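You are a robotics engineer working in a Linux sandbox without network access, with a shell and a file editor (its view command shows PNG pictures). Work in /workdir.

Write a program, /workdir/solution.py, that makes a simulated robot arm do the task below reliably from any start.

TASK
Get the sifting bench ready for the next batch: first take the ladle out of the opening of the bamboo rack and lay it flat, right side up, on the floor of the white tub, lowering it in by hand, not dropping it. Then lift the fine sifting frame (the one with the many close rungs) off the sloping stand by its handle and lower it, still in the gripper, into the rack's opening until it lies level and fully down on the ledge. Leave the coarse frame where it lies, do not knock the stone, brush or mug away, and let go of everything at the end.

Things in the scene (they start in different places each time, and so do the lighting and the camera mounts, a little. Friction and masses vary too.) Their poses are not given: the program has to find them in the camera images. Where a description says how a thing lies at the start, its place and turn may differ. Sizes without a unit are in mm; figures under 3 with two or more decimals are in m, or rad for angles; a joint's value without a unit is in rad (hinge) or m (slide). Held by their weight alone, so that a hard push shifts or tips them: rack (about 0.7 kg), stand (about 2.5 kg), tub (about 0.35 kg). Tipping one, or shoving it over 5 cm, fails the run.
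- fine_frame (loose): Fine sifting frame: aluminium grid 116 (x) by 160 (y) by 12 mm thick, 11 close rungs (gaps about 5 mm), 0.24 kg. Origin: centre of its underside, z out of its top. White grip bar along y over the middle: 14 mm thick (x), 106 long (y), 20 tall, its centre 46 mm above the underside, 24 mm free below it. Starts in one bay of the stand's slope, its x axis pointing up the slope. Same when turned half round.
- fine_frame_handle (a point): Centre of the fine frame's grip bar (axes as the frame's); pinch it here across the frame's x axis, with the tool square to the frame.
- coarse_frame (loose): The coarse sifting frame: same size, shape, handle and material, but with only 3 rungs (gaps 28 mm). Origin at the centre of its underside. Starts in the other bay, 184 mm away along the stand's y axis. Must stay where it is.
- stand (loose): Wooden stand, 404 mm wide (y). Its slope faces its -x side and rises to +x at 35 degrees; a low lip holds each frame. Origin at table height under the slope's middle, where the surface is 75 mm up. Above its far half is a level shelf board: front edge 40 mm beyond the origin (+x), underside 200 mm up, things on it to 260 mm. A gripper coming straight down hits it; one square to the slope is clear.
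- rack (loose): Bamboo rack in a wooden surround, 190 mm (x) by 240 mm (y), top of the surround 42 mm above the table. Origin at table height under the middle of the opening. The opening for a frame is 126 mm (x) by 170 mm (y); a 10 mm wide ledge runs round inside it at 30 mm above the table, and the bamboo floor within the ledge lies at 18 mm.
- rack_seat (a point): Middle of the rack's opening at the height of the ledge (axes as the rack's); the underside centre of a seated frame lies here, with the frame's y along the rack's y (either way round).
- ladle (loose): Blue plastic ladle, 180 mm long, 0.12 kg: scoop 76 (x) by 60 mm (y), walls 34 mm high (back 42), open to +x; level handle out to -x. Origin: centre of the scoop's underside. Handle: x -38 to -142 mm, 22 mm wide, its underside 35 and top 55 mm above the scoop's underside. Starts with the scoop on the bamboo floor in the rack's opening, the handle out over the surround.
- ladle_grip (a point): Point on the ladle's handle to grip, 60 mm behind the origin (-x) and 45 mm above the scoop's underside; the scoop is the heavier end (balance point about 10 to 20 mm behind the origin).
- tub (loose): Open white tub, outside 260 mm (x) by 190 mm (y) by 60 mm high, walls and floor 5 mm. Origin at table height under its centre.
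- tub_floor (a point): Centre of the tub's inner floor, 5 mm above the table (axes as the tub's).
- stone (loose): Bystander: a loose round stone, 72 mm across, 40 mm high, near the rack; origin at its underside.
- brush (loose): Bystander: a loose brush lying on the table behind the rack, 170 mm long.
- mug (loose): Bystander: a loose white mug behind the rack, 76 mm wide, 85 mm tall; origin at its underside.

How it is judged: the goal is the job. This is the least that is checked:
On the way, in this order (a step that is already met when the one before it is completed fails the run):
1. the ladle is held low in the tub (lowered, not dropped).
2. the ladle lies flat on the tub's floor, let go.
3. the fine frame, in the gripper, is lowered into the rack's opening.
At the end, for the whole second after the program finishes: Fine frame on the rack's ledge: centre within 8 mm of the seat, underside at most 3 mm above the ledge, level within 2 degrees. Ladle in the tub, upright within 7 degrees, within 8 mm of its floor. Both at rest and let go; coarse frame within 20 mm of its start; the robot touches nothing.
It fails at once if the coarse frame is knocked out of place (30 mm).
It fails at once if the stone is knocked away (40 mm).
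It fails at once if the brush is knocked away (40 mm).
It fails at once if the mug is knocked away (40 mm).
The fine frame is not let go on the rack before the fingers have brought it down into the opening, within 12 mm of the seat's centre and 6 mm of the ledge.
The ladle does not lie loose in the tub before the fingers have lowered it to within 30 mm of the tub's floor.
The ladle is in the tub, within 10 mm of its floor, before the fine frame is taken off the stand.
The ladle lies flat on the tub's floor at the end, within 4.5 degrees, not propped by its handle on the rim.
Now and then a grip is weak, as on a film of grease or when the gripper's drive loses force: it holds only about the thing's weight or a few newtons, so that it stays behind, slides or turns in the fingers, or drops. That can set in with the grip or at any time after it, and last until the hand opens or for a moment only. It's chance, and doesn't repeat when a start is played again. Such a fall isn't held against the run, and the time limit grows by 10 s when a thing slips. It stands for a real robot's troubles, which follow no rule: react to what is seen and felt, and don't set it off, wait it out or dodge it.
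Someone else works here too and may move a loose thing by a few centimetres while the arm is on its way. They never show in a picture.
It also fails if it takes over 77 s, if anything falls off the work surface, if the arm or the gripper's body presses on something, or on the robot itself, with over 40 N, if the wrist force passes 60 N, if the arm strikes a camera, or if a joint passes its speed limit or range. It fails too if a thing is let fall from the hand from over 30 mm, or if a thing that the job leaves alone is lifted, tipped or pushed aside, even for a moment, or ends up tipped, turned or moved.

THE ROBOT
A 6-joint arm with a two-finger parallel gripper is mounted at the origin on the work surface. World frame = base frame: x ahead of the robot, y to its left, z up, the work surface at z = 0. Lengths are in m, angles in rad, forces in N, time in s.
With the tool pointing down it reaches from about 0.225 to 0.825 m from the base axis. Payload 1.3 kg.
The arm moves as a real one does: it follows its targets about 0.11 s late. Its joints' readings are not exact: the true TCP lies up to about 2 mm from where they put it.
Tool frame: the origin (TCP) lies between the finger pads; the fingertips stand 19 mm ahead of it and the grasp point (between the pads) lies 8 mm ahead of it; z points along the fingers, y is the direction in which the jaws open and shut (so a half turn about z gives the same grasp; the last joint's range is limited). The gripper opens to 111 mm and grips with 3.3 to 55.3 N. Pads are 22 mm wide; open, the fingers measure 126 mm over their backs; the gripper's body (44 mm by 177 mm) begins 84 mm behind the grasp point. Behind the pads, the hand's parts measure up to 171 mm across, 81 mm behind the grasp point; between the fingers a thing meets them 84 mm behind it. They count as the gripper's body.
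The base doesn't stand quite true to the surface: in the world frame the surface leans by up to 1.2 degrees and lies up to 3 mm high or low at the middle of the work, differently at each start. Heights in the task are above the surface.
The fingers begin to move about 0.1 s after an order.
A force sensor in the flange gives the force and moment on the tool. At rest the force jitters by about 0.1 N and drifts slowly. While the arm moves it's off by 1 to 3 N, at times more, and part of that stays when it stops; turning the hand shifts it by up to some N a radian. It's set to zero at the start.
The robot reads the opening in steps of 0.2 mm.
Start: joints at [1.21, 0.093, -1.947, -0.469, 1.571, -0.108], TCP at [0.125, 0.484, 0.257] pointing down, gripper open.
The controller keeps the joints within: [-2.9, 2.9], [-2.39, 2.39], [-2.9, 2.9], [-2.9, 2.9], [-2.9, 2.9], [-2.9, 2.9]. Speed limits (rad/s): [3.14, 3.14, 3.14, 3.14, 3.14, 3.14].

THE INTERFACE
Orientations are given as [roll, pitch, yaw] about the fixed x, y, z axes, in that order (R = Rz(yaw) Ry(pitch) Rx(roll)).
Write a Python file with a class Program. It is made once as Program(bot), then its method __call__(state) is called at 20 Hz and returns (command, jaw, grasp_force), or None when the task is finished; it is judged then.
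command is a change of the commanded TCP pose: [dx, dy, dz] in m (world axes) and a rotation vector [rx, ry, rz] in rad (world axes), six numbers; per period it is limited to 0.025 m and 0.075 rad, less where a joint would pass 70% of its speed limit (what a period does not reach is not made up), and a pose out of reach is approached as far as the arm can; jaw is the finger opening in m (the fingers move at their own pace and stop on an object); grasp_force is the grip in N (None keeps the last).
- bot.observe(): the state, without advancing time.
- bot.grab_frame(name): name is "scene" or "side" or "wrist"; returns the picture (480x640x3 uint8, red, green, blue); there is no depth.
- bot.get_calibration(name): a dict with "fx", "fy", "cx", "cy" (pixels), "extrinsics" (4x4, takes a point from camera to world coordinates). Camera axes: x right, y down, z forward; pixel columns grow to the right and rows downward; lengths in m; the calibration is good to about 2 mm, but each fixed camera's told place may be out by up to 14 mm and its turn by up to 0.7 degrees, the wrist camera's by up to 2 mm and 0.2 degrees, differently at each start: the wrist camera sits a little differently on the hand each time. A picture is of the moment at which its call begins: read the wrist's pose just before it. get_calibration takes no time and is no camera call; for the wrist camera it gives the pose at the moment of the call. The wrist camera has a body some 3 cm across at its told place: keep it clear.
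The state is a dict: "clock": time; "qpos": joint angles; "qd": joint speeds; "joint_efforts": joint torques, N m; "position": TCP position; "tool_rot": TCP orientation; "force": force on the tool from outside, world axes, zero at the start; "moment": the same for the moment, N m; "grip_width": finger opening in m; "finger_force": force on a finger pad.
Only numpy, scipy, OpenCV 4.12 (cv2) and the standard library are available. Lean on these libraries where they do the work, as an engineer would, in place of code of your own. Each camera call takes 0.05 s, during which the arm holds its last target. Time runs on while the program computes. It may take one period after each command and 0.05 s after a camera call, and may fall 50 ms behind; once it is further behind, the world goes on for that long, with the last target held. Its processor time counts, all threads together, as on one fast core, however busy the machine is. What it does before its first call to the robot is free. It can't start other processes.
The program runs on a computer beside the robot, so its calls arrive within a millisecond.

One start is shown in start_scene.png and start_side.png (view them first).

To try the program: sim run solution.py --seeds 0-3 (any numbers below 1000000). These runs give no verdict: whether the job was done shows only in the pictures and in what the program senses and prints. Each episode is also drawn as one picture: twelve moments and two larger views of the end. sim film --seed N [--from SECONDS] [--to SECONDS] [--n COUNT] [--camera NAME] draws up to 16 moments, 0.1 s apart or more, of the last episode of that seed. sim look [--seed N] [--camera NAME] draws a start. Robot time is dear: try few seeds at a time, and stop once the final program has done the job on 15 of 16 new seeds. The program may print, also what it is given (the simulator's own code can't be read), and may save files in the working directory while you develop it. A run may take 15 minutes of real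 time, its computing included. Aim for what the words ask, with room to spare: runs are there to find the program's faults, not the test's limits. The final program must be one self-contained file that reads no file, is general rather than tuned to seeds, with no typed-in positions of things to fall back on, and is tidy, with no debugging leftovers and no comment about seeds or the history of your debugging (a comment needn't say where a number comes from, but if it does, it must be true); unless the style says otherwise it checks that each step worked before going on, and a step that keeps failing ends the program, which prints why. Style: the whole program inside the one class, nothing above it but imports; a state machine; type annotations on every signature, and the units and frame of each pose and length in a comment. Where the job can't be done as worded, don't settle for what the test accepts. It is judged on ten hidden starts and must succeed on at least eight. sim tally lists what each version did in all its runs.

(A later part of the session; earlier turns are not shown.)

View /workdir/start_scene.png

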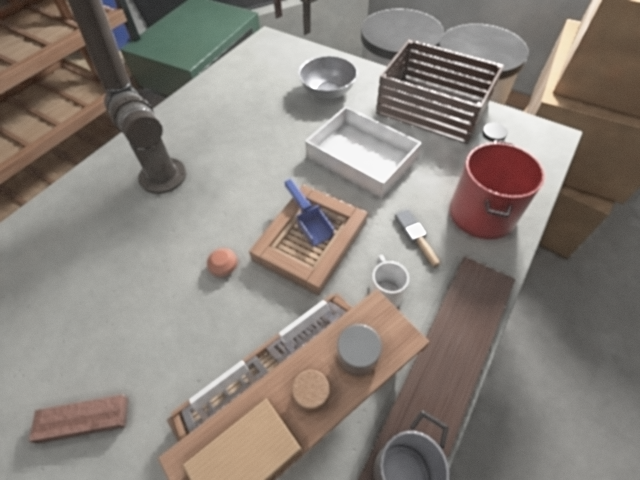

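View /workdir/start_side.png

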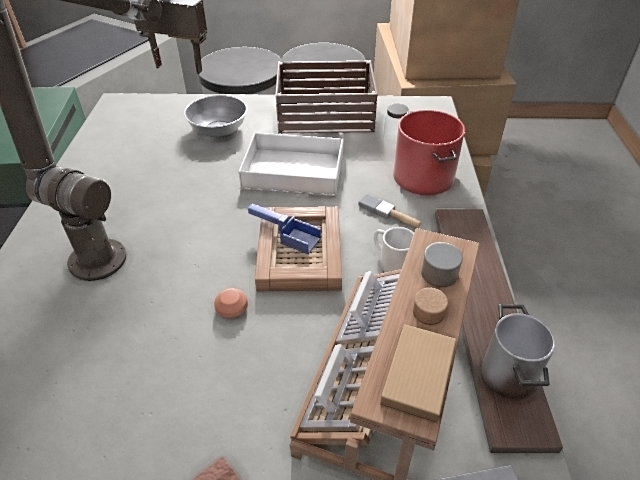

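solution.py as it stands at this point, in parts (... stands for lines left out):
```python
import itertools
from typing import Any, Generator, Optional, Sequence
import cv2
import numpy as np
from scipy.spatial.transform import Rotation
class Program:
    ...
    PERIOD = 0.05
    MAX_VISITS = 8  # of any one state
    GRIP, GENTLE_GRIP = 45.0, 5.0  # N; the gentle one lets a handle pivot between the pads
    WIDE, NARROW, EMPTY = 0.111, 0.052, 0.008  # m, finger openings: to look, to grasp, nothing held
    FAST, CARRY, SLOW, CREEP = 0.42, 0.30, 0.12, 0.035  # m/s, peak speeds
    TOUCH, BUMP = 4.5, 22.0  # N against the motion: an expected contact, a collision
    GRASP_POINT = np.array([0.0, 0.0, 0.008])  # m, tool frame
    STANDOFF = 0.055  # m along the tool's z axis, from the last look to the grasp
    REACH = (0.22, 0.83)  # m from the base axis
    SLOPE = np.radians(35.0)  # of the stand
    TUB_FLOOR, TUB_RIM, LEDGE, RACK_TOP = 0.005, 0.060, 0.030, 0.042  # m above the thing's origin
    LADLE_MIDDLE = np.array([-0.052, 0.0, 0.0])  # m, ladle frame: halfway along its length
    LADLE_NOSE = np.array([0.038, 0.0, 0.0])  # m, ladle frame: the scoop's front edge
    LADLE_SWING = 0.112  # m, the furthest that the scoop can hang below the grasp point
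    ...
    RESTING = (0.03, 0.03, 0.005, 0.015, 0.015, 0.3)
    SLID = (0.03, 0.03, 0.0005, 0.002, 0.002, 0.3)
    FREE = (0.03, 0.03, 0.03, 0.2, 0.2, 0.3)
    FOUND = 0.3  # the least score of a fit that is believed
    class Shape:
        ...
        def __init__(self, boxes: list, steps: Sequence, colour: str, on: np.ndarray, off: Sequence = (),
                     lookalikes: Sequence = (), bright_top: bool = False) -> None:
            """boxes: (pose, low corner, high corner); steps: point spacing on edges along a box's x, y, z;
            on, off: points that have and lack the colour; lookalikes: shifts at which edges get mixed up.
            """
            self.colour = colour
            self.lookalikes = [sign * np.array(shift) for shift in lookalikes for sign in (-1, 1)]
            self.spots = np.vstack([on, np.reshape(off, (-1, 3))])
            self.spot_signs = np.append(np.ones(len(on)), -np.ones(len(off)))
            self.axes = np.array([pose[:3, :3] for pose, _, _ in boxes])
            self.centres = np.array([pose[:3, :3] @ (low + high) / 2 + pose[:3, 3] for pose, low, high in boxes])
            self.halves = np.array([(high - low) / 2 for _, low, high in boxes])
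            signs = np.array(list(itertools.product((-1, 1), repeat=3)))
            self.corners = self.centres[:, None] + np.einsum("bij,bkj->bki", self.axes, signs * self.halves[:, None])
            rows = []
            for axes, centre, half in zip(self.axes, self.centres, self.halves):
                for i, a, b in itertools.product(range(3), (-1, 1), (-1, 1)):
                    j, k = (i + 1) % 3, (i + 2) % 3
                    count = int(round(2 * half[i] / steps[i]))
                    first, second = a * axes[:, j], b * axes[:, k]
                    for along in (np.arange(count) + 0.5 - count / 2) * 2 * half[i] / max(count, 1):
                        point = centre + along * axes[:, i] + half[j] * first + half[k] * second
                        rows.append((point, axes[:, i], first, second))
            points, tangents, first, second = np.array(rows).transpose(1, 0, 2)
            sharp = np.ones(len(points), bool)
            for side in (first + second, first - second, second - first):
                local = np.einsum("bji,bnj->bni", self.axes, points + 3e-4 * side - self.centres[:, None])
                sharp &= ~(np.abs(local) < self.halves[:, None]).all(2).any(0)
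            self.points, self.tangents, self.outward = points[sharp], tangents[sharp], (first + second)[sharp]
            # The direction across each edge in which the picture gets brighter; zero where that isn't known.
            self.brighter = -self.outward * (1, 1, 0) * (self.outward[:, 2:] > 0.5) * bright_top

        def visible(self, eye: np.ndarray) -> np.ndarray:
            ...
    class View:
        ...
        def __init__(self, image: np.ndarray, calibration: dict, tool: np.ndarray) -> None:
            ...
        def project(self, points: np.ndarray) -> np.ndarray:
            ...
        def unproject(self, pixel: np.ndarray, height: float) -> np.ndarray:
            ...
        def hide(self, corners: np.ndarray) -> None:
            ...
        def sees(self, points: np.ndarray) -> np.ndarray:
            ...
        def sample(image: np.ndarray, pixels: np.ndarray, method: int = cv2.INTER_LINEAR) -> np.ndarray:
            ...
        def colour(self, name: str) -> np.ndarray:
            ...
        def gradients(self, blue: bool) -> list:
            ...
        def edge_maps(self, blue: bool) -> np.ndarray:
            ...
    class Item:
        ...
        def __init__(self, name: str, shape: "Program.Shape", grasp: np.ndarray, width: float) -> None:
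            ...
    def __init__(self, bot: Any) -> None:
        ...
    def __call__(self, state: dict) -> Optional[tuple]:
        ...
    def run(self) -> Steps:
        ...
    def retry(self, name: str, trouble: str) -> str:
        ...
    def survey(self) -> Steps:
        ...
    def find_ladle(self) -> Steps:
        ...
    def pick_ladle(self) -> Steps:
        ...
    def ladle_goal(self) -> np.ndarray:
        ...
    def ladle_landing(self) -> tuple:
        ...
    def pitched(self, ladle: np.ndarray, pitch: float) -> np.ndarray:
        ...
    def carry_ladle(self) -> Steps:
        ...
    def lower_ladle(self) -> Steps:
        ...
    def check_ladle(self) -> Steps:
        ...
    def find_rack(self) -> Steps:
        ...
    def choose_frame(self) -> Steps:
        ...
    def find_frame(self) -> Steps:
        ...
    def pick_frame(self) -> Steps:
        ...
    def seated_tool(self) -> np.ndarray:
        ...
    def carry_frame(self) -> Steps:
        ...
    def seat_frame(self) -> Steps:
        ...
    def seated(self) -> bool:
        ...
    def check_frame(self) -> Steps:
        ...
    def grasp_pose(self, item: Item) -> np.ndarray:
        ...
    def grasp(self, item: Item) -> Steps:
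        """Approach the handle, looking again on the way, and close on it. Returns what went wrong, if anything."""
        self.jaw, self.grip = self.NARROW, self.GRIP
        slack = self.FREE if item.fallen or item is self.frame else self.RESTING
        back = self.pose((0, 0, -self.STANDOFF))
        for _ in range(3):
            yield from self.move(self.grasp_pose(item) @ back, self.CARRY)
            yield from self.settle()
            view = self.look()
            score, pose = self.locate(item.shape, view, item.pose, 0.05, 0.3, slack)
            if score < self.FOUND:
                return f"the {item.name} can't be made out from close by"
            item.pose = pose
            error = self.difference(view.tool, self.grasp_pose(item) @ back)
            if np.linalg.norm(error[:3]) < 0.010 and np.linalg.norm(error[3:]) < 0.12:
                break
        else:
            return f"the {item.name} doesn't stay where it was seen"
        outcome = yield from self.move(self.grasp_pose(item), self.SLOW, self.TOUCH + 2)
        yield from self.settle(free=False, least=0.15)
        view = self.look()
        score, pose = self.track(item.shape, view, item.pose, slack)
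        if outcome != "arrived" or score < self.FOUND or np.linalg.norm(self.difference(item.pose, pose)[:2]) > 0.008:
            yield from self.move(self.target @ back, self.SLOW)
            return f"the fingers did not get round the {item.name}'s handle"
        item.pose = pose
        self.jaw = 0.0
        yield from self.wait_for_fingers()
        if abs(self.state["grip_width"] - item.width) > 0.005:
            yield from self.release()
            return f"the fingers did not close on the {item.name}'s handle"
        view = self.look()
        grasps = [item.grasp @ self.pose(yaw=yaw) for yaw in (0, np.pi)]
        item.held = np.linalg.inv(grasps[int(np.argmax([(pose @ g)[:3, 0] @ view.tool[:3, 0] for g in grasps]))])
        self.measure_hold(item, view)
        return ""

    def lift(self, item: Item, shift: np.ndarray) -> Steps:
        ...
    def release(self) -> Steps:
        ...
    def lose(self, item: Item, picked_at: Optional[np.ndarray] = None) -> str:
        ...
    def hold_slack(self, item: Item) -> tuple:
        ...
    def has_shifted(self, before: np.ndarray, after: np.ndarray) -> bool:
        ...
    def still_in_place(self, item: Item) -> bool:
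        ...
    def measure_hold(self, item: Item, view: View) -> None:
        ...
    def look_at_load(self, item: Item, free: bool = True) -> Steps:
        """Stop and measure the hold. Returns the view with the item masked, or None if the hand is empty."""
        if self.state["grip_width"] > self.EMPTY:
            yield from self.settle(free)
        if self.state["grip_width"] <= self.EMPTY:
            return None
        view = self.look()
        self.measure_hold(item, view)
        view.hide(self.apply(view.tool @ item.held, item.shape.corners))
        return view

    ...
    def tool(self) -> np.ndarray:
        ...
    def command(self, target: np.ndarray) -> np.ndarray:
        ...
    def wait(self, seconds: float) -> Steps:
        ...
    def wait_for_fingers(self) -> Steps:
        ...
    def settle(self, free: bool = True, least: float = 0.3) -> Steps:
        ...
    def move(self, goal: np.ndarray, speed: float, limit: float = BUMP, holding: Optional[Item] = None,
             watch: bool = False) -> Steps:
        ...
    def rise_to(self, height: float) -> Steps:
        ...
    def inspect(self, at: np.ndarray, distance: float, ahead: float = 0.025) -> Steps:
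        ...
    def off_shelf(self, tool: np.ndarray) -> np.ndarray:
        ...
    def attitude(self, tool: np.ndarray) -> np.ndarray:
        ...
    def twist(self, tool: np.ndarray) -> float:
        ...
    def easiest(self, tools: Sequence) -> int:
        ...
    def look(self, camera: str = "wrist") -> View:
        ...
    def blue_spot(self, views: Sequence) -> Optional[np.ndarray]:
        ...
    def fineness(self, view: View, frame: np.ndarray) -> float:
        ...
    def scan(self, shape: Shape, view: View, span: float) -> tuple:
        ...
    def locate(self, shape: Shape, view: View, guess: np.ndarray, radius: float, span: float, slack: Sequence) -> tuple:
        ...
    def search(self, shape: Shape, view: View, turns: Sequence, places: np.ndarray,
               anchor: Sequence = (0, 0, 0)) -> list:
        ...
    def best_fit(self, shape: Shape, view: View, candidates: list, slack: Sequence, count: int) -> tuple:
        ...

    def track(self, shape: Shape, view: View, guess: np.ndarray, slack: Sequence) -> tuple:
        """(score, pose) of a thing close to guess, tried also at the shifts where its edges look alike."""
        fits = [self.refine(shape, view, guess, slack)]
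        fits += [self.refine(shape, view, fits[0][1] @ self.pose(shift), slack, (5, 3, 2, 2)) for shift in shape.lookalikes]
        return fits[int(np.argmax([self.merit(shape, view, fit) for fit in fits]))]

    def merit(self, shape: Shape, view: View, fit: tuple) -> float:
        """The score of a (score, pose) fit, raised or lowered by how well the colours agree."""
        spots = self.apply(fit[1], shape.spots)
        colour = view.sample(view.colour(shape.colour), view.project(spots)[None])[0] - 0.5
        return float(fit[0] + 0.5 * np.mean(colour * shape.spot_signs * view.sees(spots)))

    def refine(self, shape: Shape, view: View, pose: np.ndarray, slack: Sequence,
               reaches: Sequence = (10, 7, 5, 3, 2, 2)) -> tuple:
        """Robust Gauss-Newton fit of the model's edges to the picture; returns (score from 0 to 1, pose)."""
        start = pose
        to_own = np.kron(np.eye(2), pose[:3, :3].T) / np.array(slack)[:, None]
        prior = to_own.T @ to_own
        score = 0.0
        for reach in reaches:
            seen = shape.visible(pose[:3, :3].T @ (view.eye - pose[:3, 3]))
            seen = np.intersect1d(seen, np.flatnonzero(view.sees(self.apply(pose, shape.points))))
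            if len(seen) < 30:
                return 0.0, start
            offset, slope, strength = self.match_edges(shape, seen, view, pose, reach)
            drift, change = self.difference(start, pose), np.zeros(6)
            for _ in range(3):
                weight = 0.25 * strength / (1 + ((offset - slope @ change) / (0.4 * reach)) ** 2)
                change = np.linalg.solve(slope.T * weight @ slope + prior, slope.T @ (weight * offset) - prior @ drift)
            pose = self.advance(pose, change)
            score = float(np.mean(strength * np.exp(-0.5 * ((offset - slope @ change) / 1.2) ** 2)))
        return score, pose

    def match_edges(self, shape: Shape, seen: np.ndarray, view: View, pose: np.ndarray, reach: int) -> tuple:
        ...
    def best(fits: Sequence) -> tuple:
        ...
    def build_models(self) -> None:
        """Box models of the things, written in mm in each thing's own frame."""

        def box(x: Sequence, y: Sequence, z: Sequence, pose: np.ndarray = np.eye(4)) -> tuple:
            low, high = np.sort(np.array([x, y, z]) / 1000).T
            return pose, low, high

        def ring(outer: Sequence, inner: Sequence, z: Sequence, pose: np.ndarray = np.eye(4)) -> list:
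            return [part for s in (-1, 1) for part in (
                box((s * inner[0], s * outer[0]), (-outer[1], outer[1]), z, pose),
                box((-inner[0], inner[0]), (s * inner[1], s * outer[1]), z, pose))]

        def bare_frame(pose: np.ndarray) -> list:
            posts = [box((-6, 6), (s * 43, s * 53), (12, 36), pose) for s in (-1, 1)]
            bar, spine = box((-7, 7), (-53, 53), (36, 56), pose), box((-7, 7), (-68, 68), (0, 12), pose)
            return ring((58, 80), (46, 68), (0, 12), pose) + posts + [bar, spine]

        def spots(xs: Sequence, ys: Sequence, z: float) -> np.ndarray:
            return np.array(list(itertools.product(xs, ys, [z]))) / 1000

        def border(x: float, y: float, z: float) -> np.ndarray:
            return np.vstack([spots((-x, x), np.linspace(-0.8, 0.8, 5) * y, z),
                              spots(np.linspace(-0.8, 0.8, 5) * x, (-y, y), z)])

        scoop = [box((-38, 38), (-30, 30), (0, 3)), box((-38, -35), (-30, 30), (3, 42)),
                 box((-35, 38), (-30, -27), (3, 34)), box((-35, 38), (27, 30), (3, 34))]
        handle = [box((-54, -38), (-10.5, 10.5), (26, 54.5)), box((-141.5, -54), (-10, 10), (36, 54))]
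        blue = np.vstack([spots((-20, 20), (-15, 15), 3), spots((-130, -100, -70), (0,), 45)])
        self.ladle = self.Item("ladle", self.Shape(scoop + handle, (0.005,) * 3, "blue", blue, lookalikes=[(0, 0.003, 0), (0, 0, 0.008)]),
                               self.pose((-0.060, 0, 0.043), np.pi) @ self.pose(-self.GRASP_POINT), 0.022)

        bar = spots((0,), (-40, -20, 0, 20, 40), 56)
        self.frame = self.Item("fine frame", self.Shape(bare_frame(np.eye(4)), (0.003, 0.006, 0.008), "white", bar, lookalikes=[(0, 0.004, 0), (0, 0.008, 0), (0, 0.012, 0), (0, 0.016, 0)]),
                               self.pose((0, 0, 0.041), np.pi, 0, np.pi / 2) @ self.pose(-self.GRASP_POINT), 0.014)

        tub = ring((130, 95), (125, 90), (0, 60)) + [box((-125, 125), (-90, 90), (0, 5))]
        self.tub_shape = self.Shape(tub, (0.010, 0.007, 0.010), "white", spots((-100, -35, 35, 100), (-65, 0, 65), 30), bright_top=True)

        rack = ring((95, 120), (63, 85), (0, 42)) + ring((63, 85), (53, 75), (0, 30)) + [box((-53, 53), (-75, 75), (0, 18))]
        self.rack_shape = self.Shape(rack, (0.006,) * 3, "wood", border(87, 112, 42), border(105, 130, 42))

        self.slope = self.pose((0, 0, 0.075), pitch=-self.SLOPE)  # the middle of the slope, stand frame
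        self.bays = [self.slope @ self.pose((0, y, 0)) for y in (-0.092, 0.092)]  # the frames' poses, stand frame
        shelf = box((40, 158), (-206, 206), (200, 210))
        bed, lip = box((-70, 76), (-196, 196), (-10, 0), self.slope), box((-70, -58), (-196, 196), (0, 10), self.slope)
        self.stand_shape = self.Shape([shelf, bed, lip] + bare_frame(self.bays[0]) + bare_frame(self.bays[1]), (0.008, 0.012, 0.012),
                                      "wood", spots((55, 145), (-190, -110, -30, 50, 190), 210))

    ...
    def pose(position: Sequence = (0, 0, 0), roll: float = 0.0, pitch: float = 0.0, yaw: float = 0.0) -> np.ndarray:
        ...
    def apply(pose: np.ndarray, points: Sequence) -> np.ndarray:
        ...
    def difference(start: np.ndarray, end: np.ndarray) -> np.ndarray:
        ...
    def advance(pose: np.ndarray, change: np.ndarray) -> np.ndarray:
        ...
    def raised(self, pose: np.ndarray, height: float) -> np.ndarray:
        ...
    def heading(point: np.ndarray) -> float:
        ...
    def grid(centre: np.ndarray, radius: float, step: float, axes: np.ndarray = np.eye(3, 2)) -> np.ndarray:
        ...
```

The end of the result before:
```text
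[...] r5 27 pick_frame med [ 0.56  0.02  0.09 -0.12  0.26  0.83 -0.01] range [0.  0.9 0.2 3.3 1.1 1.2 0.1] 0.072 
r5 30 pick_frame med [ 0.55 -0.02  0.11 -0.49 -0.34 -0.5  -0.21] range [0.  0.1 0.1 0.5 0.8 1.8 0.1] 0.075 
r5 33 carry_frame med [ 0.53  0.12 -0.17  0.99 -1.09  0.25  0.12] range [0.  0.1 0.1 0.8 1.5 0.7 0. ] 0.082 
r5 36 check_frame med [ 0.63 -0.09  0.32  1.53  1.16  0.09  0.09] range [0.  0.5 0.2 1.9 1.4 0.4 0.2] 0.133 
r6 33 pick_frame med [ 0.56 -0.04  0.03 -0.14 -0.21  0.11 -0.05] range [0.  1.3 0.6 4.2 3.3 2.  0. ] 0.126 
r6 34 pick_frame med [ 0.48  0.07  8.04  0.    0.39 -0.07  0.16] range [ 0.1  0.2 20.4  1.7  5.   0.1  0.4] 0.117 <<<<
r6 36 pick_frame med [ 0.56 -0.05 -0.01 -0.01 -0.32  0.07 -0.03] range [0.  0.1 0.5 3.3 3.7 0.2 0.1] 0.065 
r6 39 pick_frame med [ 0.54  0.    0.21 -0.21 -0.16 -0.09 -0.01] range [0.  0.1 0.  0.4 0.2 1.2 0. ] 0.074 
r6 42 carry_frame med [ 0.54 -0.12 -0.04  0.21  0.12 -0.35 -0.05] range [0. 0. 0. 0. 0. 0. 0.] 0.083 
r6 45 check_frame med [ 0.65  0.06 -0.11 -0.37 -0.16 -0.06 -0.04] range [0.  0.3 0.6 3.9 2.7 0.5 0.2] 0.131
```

```bash
cd /workdir; python3 - <<'E'
s=open('solution.py').read()
def rep(a,b,n=1):
    global s
    assert s.count(a)>=1,a
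    s=s.replace(a,b)
rep('''                     lookalikes: Sequence = (), bright_top: bool = False) -> None:''','''                     lookalikes: Sequence = (), plain: Sequence = (), bright_top: bool = False) -> None:''')
rep('''lookalikes: shifts at which edges get mixed up.
''','''lookalikes: shifts at which edges get mixed up;
            plain: pairs of points on one face, so that no edge may show between them.
''')
rep('''            self.spots = np.vstack''','''            self.plain = np.reshape(plain, (-1, 2, 3))
            self.spots = np.vstack''')
a=s.index("    def merit("); b=s.index("    def refine(")
s=s[:a]+'''    def merit(self, shape: Shape, view: View, fit: tuple) -> float:
        """Ranks (score, pose) fits: by the edges in view, by the colours, and by whether plain faces are plain."""
        score, pose = fit
        merit = (score - self.FOUND) * view.sees(self.apply(pose, shape.points)).mean()
        spots = self.apply(pose, shape.spots)
        colour = view.sample(view.colour(shape.colour), view.project(spots)[None])[0] - 0.5
        merit += 0.4 * np.mean(colour * shape.spot_signs * view.sees(spots))
        if len(shape.plain):
            lines = self.apply(pose, np.linspace(shape.plain[:, 0], shape.plain[:, 1], 8, axis=1))
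            seen = view.sees(lines.reshape(-1, 3)).reshape(lines.shape[:2]).all(1)
            jumps = np.linalg.norm(np.diff(view.sample(view.rgb, view.project(lines)), axis=1), axis=2).max(1)
            merit -= 0.3 * np.sum(seen * jumps ** 2 / (jumps ** 2 + 25 ** 2)) / max(seen.sum(), 1)
        return float(merit)

'''+s[b:]
rep("slack, (5, 3, 2, 2)) for","slack, (4, 3, 2)) for")
a=s.index("        bar = spots((0,)"); b=s.index("        tub = ring(")
s=s[:a]+'''        spacing = 136 / 12  # of the fine frame's rungs
        rungs = [box((-46, 46), (k * spacing - 3, k * spacing + 3), (4, 10)) for k in range(-5, 6)]
        bar = spots((0,), (-40, -20, 0, 20, 40), 56)
        rails = [spots((x,), (s * 70.5, s * 77.5), 12) for x in (-52, -36, -20, 20, 36, 52) for s in (-1, 1)]
        rails += [spots((x,), (s * y, s * (y + 10)), 12) for x in (-52, 52) for y in (41, 51, 61) for s in (-1, 1)]
        grid = self.Shape(bare_frame(np.eye(4)) + rungs, (0.008,) * 3, "white", bar, plain=rails,
                          lookalikes=spots((0,), np.arange(1, 5) * spacing / 2, 0))
        self.frame = self.Item("fine frame", grid,
                               self.pose((0, 0, 0.041), np.pi, 0, np.pi / 2) @ self.pose(-self.GRASP_POINT), 0.014)

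'''+s[b:]
a=s.index("        grasps = [item.grasp @"); b=s.index("        self.measure_hold(item, view)\n        return \"\"")
s=s[:a]+'''        # The pads centre the handle and square it up; along them it stays where it was seen.
        squared = np.linalg.inv(pose) @ self.grasp_pose(item)
        x, _, z = self.apply(np.linalg.inv(view.tool), (pose @ squared)[:3, 3])  # m, tool frame
        item.held = self.pose((x, 0, z)) @ np.linalg.inv(squared)
'''+s[b:]
open('solution.py','w').write(s)
E
OMP_NUM_THREADS=1 python3 dev/b1.py frame r0 r1 r2 r3 r4 r5 r6
```

```text
r0 24 pick_frame med [ 0.65  0.   -0.   -0.01 -0.01 -0.   -0.  ] range [0.  0.  0.1 0.5 1.  0.3 0. ] 0.12 
r0 25 pick_frame med [ 0.61  0.03  0.2   1.5  -0.01 -0.33 -0.01] range [ 0.1  1.3 23.6  5.7  3.3  3.   0.8] 0.119 <<<<
r0 27 pick_frame med [ 0.65  0.96  0.12 -3.03  1.23 -1.37  0.06] range [0.  0.4 0.8 3.5 5.8 1.1 0.2] 0.084 
r0 30 pick_frame med [ 0.6   0.05  0.2  -1.16  1.45 -0.29 -0.04] range [0.  0.1 0.7 3.5 4.6 1.2 0.2] 0.076 
r0 33 carry_frame med [ 0.63  0.04  0.   -0.06  0.09 -0.27  0.04] range [0.  0.  0.  0.  0.  0.1 0. ] 0.096 
r0 36 check_frame med [ 0.69 -0.   -0.   -0.   -0.    0.   -0.  ] range [0. 0. 0. 0. 0. 0. 0.] 0.124 
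r1 24 pick_frame med [ 0.61  0.01 -0.01 -0.03 -0.03 -0.14  0.02] range [ 0.1  0.1 11.2  0.2  1.   0.5  0. ] 0.117 <<<<
r1 25 pick_frame med [ 0.3   0.14 45.78 -1.43 -2.72 -0.12 -0.  ] range [ 0.3  0.3 73.1  2.7  3.4  2.2  4.7] 0.124 <<<<
r1 27 pick_frame med [ 0.61  0.17 -5.63  0.17 -0.28  1.08 -0.25] range [0.  0.1 0.2 0.5 0.5 1.3 0.3] 0.091 
r1 30 pick_frame med [ 0.55  0.11 -5.56  0.39 -0.15  0.15  0.  ] range [0.1 0.2 0.6 1.3 3.1 1.7 0.3] 0.102 
r1 33 carry_frame med [  0.61   0.21 -11.93  -1.24  -1.29  -0.    -0.06] range [ 0.2  0.4 27.2  2.9  5.7  1.6  0.4] 0.109 <<<<
r1 36 carry_frame med [  0.61   0.14 -11.5   -0.41  -0.04  -0.05   0.05] range [ 0.1  0.3  1.8  5.3 10.1  2.9  0.6] 0.109 
r1 39 carry_frame med [  0.58   0.07 -11.42  -0.25   0.14  -0.1    0.04] range [0.1 0.2 0.5 2.5 3.9 0.9 0. ] 0.109 
r1 42 carry_frame med [  0.58   0.12 -11.65  -0.44  -0.94  -0.21   0.03] range [ 0.2  0.2 22.7  2.9  4.2  2.4  0.2] 0.096 <<<<
r1 45 carry_frame med [  0.61   0.1  -11.51  -0.39  -0.27  -0.25   0.07] range [0.1 0.1 0.4 3.  3.6 0.6 0. ] 0.085 
r2 25 pick_frame med [ 0.64  0.82 -0.18 -1.27 -0.14 -0.78  0.14] range [0.  0.  0.  0.  0.1 0.  0. ] 0.114 
r2 26 pick_frame med [ 0.61  0.43  0.03  0.46 -0.16 -0.46  0.05] range [ 0.1  0.9 23.5  5.4  4.1  1.7  0.3] 0.117 <<<<
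r2 27 pick_frame med [ 0.62  0.63  0.03 -0.46 -0.05 -0.23  0.11] range [0.1 1.2 0.5 5.1 4.8 1.2 0.2] 0.082 
r2 30 pick_frame med [ 0.6  -0.08  0.14 -0.83  0.01  0.15 -0.04] range [ 0.1  0.3 21.5  4.7  5.6  0.6  0.2] 0.068 <<<<
r2 33 pick_frame med [ 0.59 -0.06  0.37 -1.64  2.46 -0.41 -0.05] range [0.1 0.2 1.2 1.9 5.7 1.  0.2] 0.087 
r2 36 seat_frame med [ 0.62  0.    0.01 -0.01  0.05 -0.    0.  ] range [0.1 0.3 1.4 2.7 6.1 0.5 0.1] 0.068 
r2 38 check_frame med [ 0.65 -0.    0.    0.    0.   -0.   -0.  ] range [0.  0.1 0.  0.6 0.1 0.1 0. ] 0.13 
r3 25 pick_frame med [ 0.66  0.04  0.   -0.02  0.02 -0.05  0.01] range [0.  0.1 0.1 0.3 0.3 0.2 0. ] 0.129 
r3 26 pick_frame med [ 0.59 -0.    0.07  0.3   0.22  0.01  0.1 ] range [ 0.1  0.2 11.1  1.6  0.8  0.6  0.2] 0.13 <<<<
r3 27 pick_frame med [ 0.64 -0.02  6.42 -0.03 -0.08  0.32 -0.12] range [0.  0.2 0.7 2.4 3.7 0.8 0.2] 0.081 
r3 30 pick_frame med [ 0.61 -0.02  6.5   0.09  0.04  0.29 -0.08] range [0.  0.3 0.4 2.8 2.7 0.9 0.3] 0.11 
r3 33 pick_frame med [ 0.58 -0.04  6.17 -0.43 -0.06 -0.41 -0.33] range [0.1 0.4 1.2 4.1 4.2 0.8 0.8] 0.07 
r3 36 seat_frame med [ 0.61  0.02  8.47  0.86  7.34 -0.61  0.14] range [0.  0.7 2.1 3.8 8.5 1.1 0.3] 0.087 
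r3 39 seat_frame med [ 0.62 -0.4   7.06  1.67  2.36 -0.    0.03] range [0.  0.3 1.4 3.9 6.6 0.7 0.2] 0.09 
r3 42 seat_frame med [ 0.61 -0.2   7.56  0.93  4.44 -0.45  0.07] range [0.1 0.5 1.8 3.4 8.6 1.1 0.2] 0.083 
r3 45 seat_frame med [ 0.62 -0.04  7.    2.02  1.87 -0.26  0.03] range [0.  0.5 1.4 3.7 5.9 0.4 0.1] 0.095 
r4 24 pick_frame med [ 0.65  0.01  0.    0.    0.   -0.02  0.01] range [0. 0. 0. 0. 0. 0. 0.] 0.125 
r4 25 pick_frame med [ 0.6  -0.01 -0.13  1.75 -1.19 -0.39 -0.  ] range [0.  0.5 0.7 2.7 4.3 1.9 0.1] 0.122 
r4 27 pick_frame med [ 0.64 -0.    0.01  0.18  0.11  0.02  0.  ] range [0.1 0.5 1.2 6.8 6.7 1.6 0.2] 0.079 
r4 30 pick_frame med [ 0.59  0.02 -0.01  0.15 -0.08 -0.01  0.05] range [0.  0.3 0.6 1.5 3.4 0.5 0.1] 0.093 
r4 33 carry_frame med [ 0.6   0.18 -0.02  0.1   0.01 -0.06  0.01] range [0.  0.4 0.6 1.3 3.5 1.  0.1] 0.072 
r4 36 check_frame med [ 0.67 -0.01  0.    0.02  0.01  0.01 -0.  ] range [0. 0. 0. 0. 0. 0. 0.] 0.144 
r5 24 pick_frame med [ 0.63 -0.22  0.14 -0.58  1.06  1.95 -0.03] range [0.  0.2 0.5 1.  2.1 0.7 0.1] 0.124 
r5 25 pick_frame med [ 0.59 -0.55  0.06  1.96  0.02 -0.21 -0.07] range [ 0.1  0.9 23.8  3.9  4.6  3.   0.3] 0.125 <<<<
r5 27 pick_frame med [ 0.62 -0.08  0.02 -0.06  0.14  0.46 -0.04] range [0.2 0.3 1.3 4.4 6.  1.7 0.3] 0.078 
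r5 30 pick_frame med [ 0.59  0.11  0.03  0.02  0.17  0.24 -0.04] range [0.  0.2 0.2 0.5 1.2 1.7 0.2] 0.081 
r5 33 carry_frame med [ 0.58 -0.   -0.03  0.02 -0.15  0.08 -0.02] range [ 0.2  1.7  7.4 22.7 27.8  2.3  0.6] 0.101 <<<<
r5 36 check_frame med [ 0.67 -0.    0.    0.    0.    0.   -0.  ] range [0. 0. 0. 0. 0. 0. 0.] 0.131 
r6 33 pick_frame med [ 0.64 -0.    0.    0.    0.    0.   -0.  ] range [0. 0. 0. 0. 0. 0. 0.] 0.131 
r6 34 pick_frame med [ 0.63  0.05  0.    0.01 -0.02 -0.15  0.02] range [ 0.1  0.2 22.5  3.   3.4  0.2  0.1] 0.134 <<<<
r6 36 pick_frame med [ 0.64 -0.    0.01  0.02  0.04 -0.01  0.01] range [0.1 0.2 0.8 2.2 4.  2.6 0.3] 0.071 
r6 39 pick_frame med [ 0.62  0.    0.    0.01  0.   -0.02  0.01] range [0.  0.1 0.1 0.2 0.7 0.2 0. ] 0.084 
r6 42 carry_frame med [ 0.61  0.02 -0.01 -0.01 -0.04 -0.11  0.01] range [0.1 0.1 0.4 2.2 3.3 0.2 0. ] 0.092 
r6 45 check_frame med [ 0.67  0.   -0.   -0.   -0.    0.01 -0.01] range [0. 0. 0. 0. 0. 0. 0.] 0.144
```

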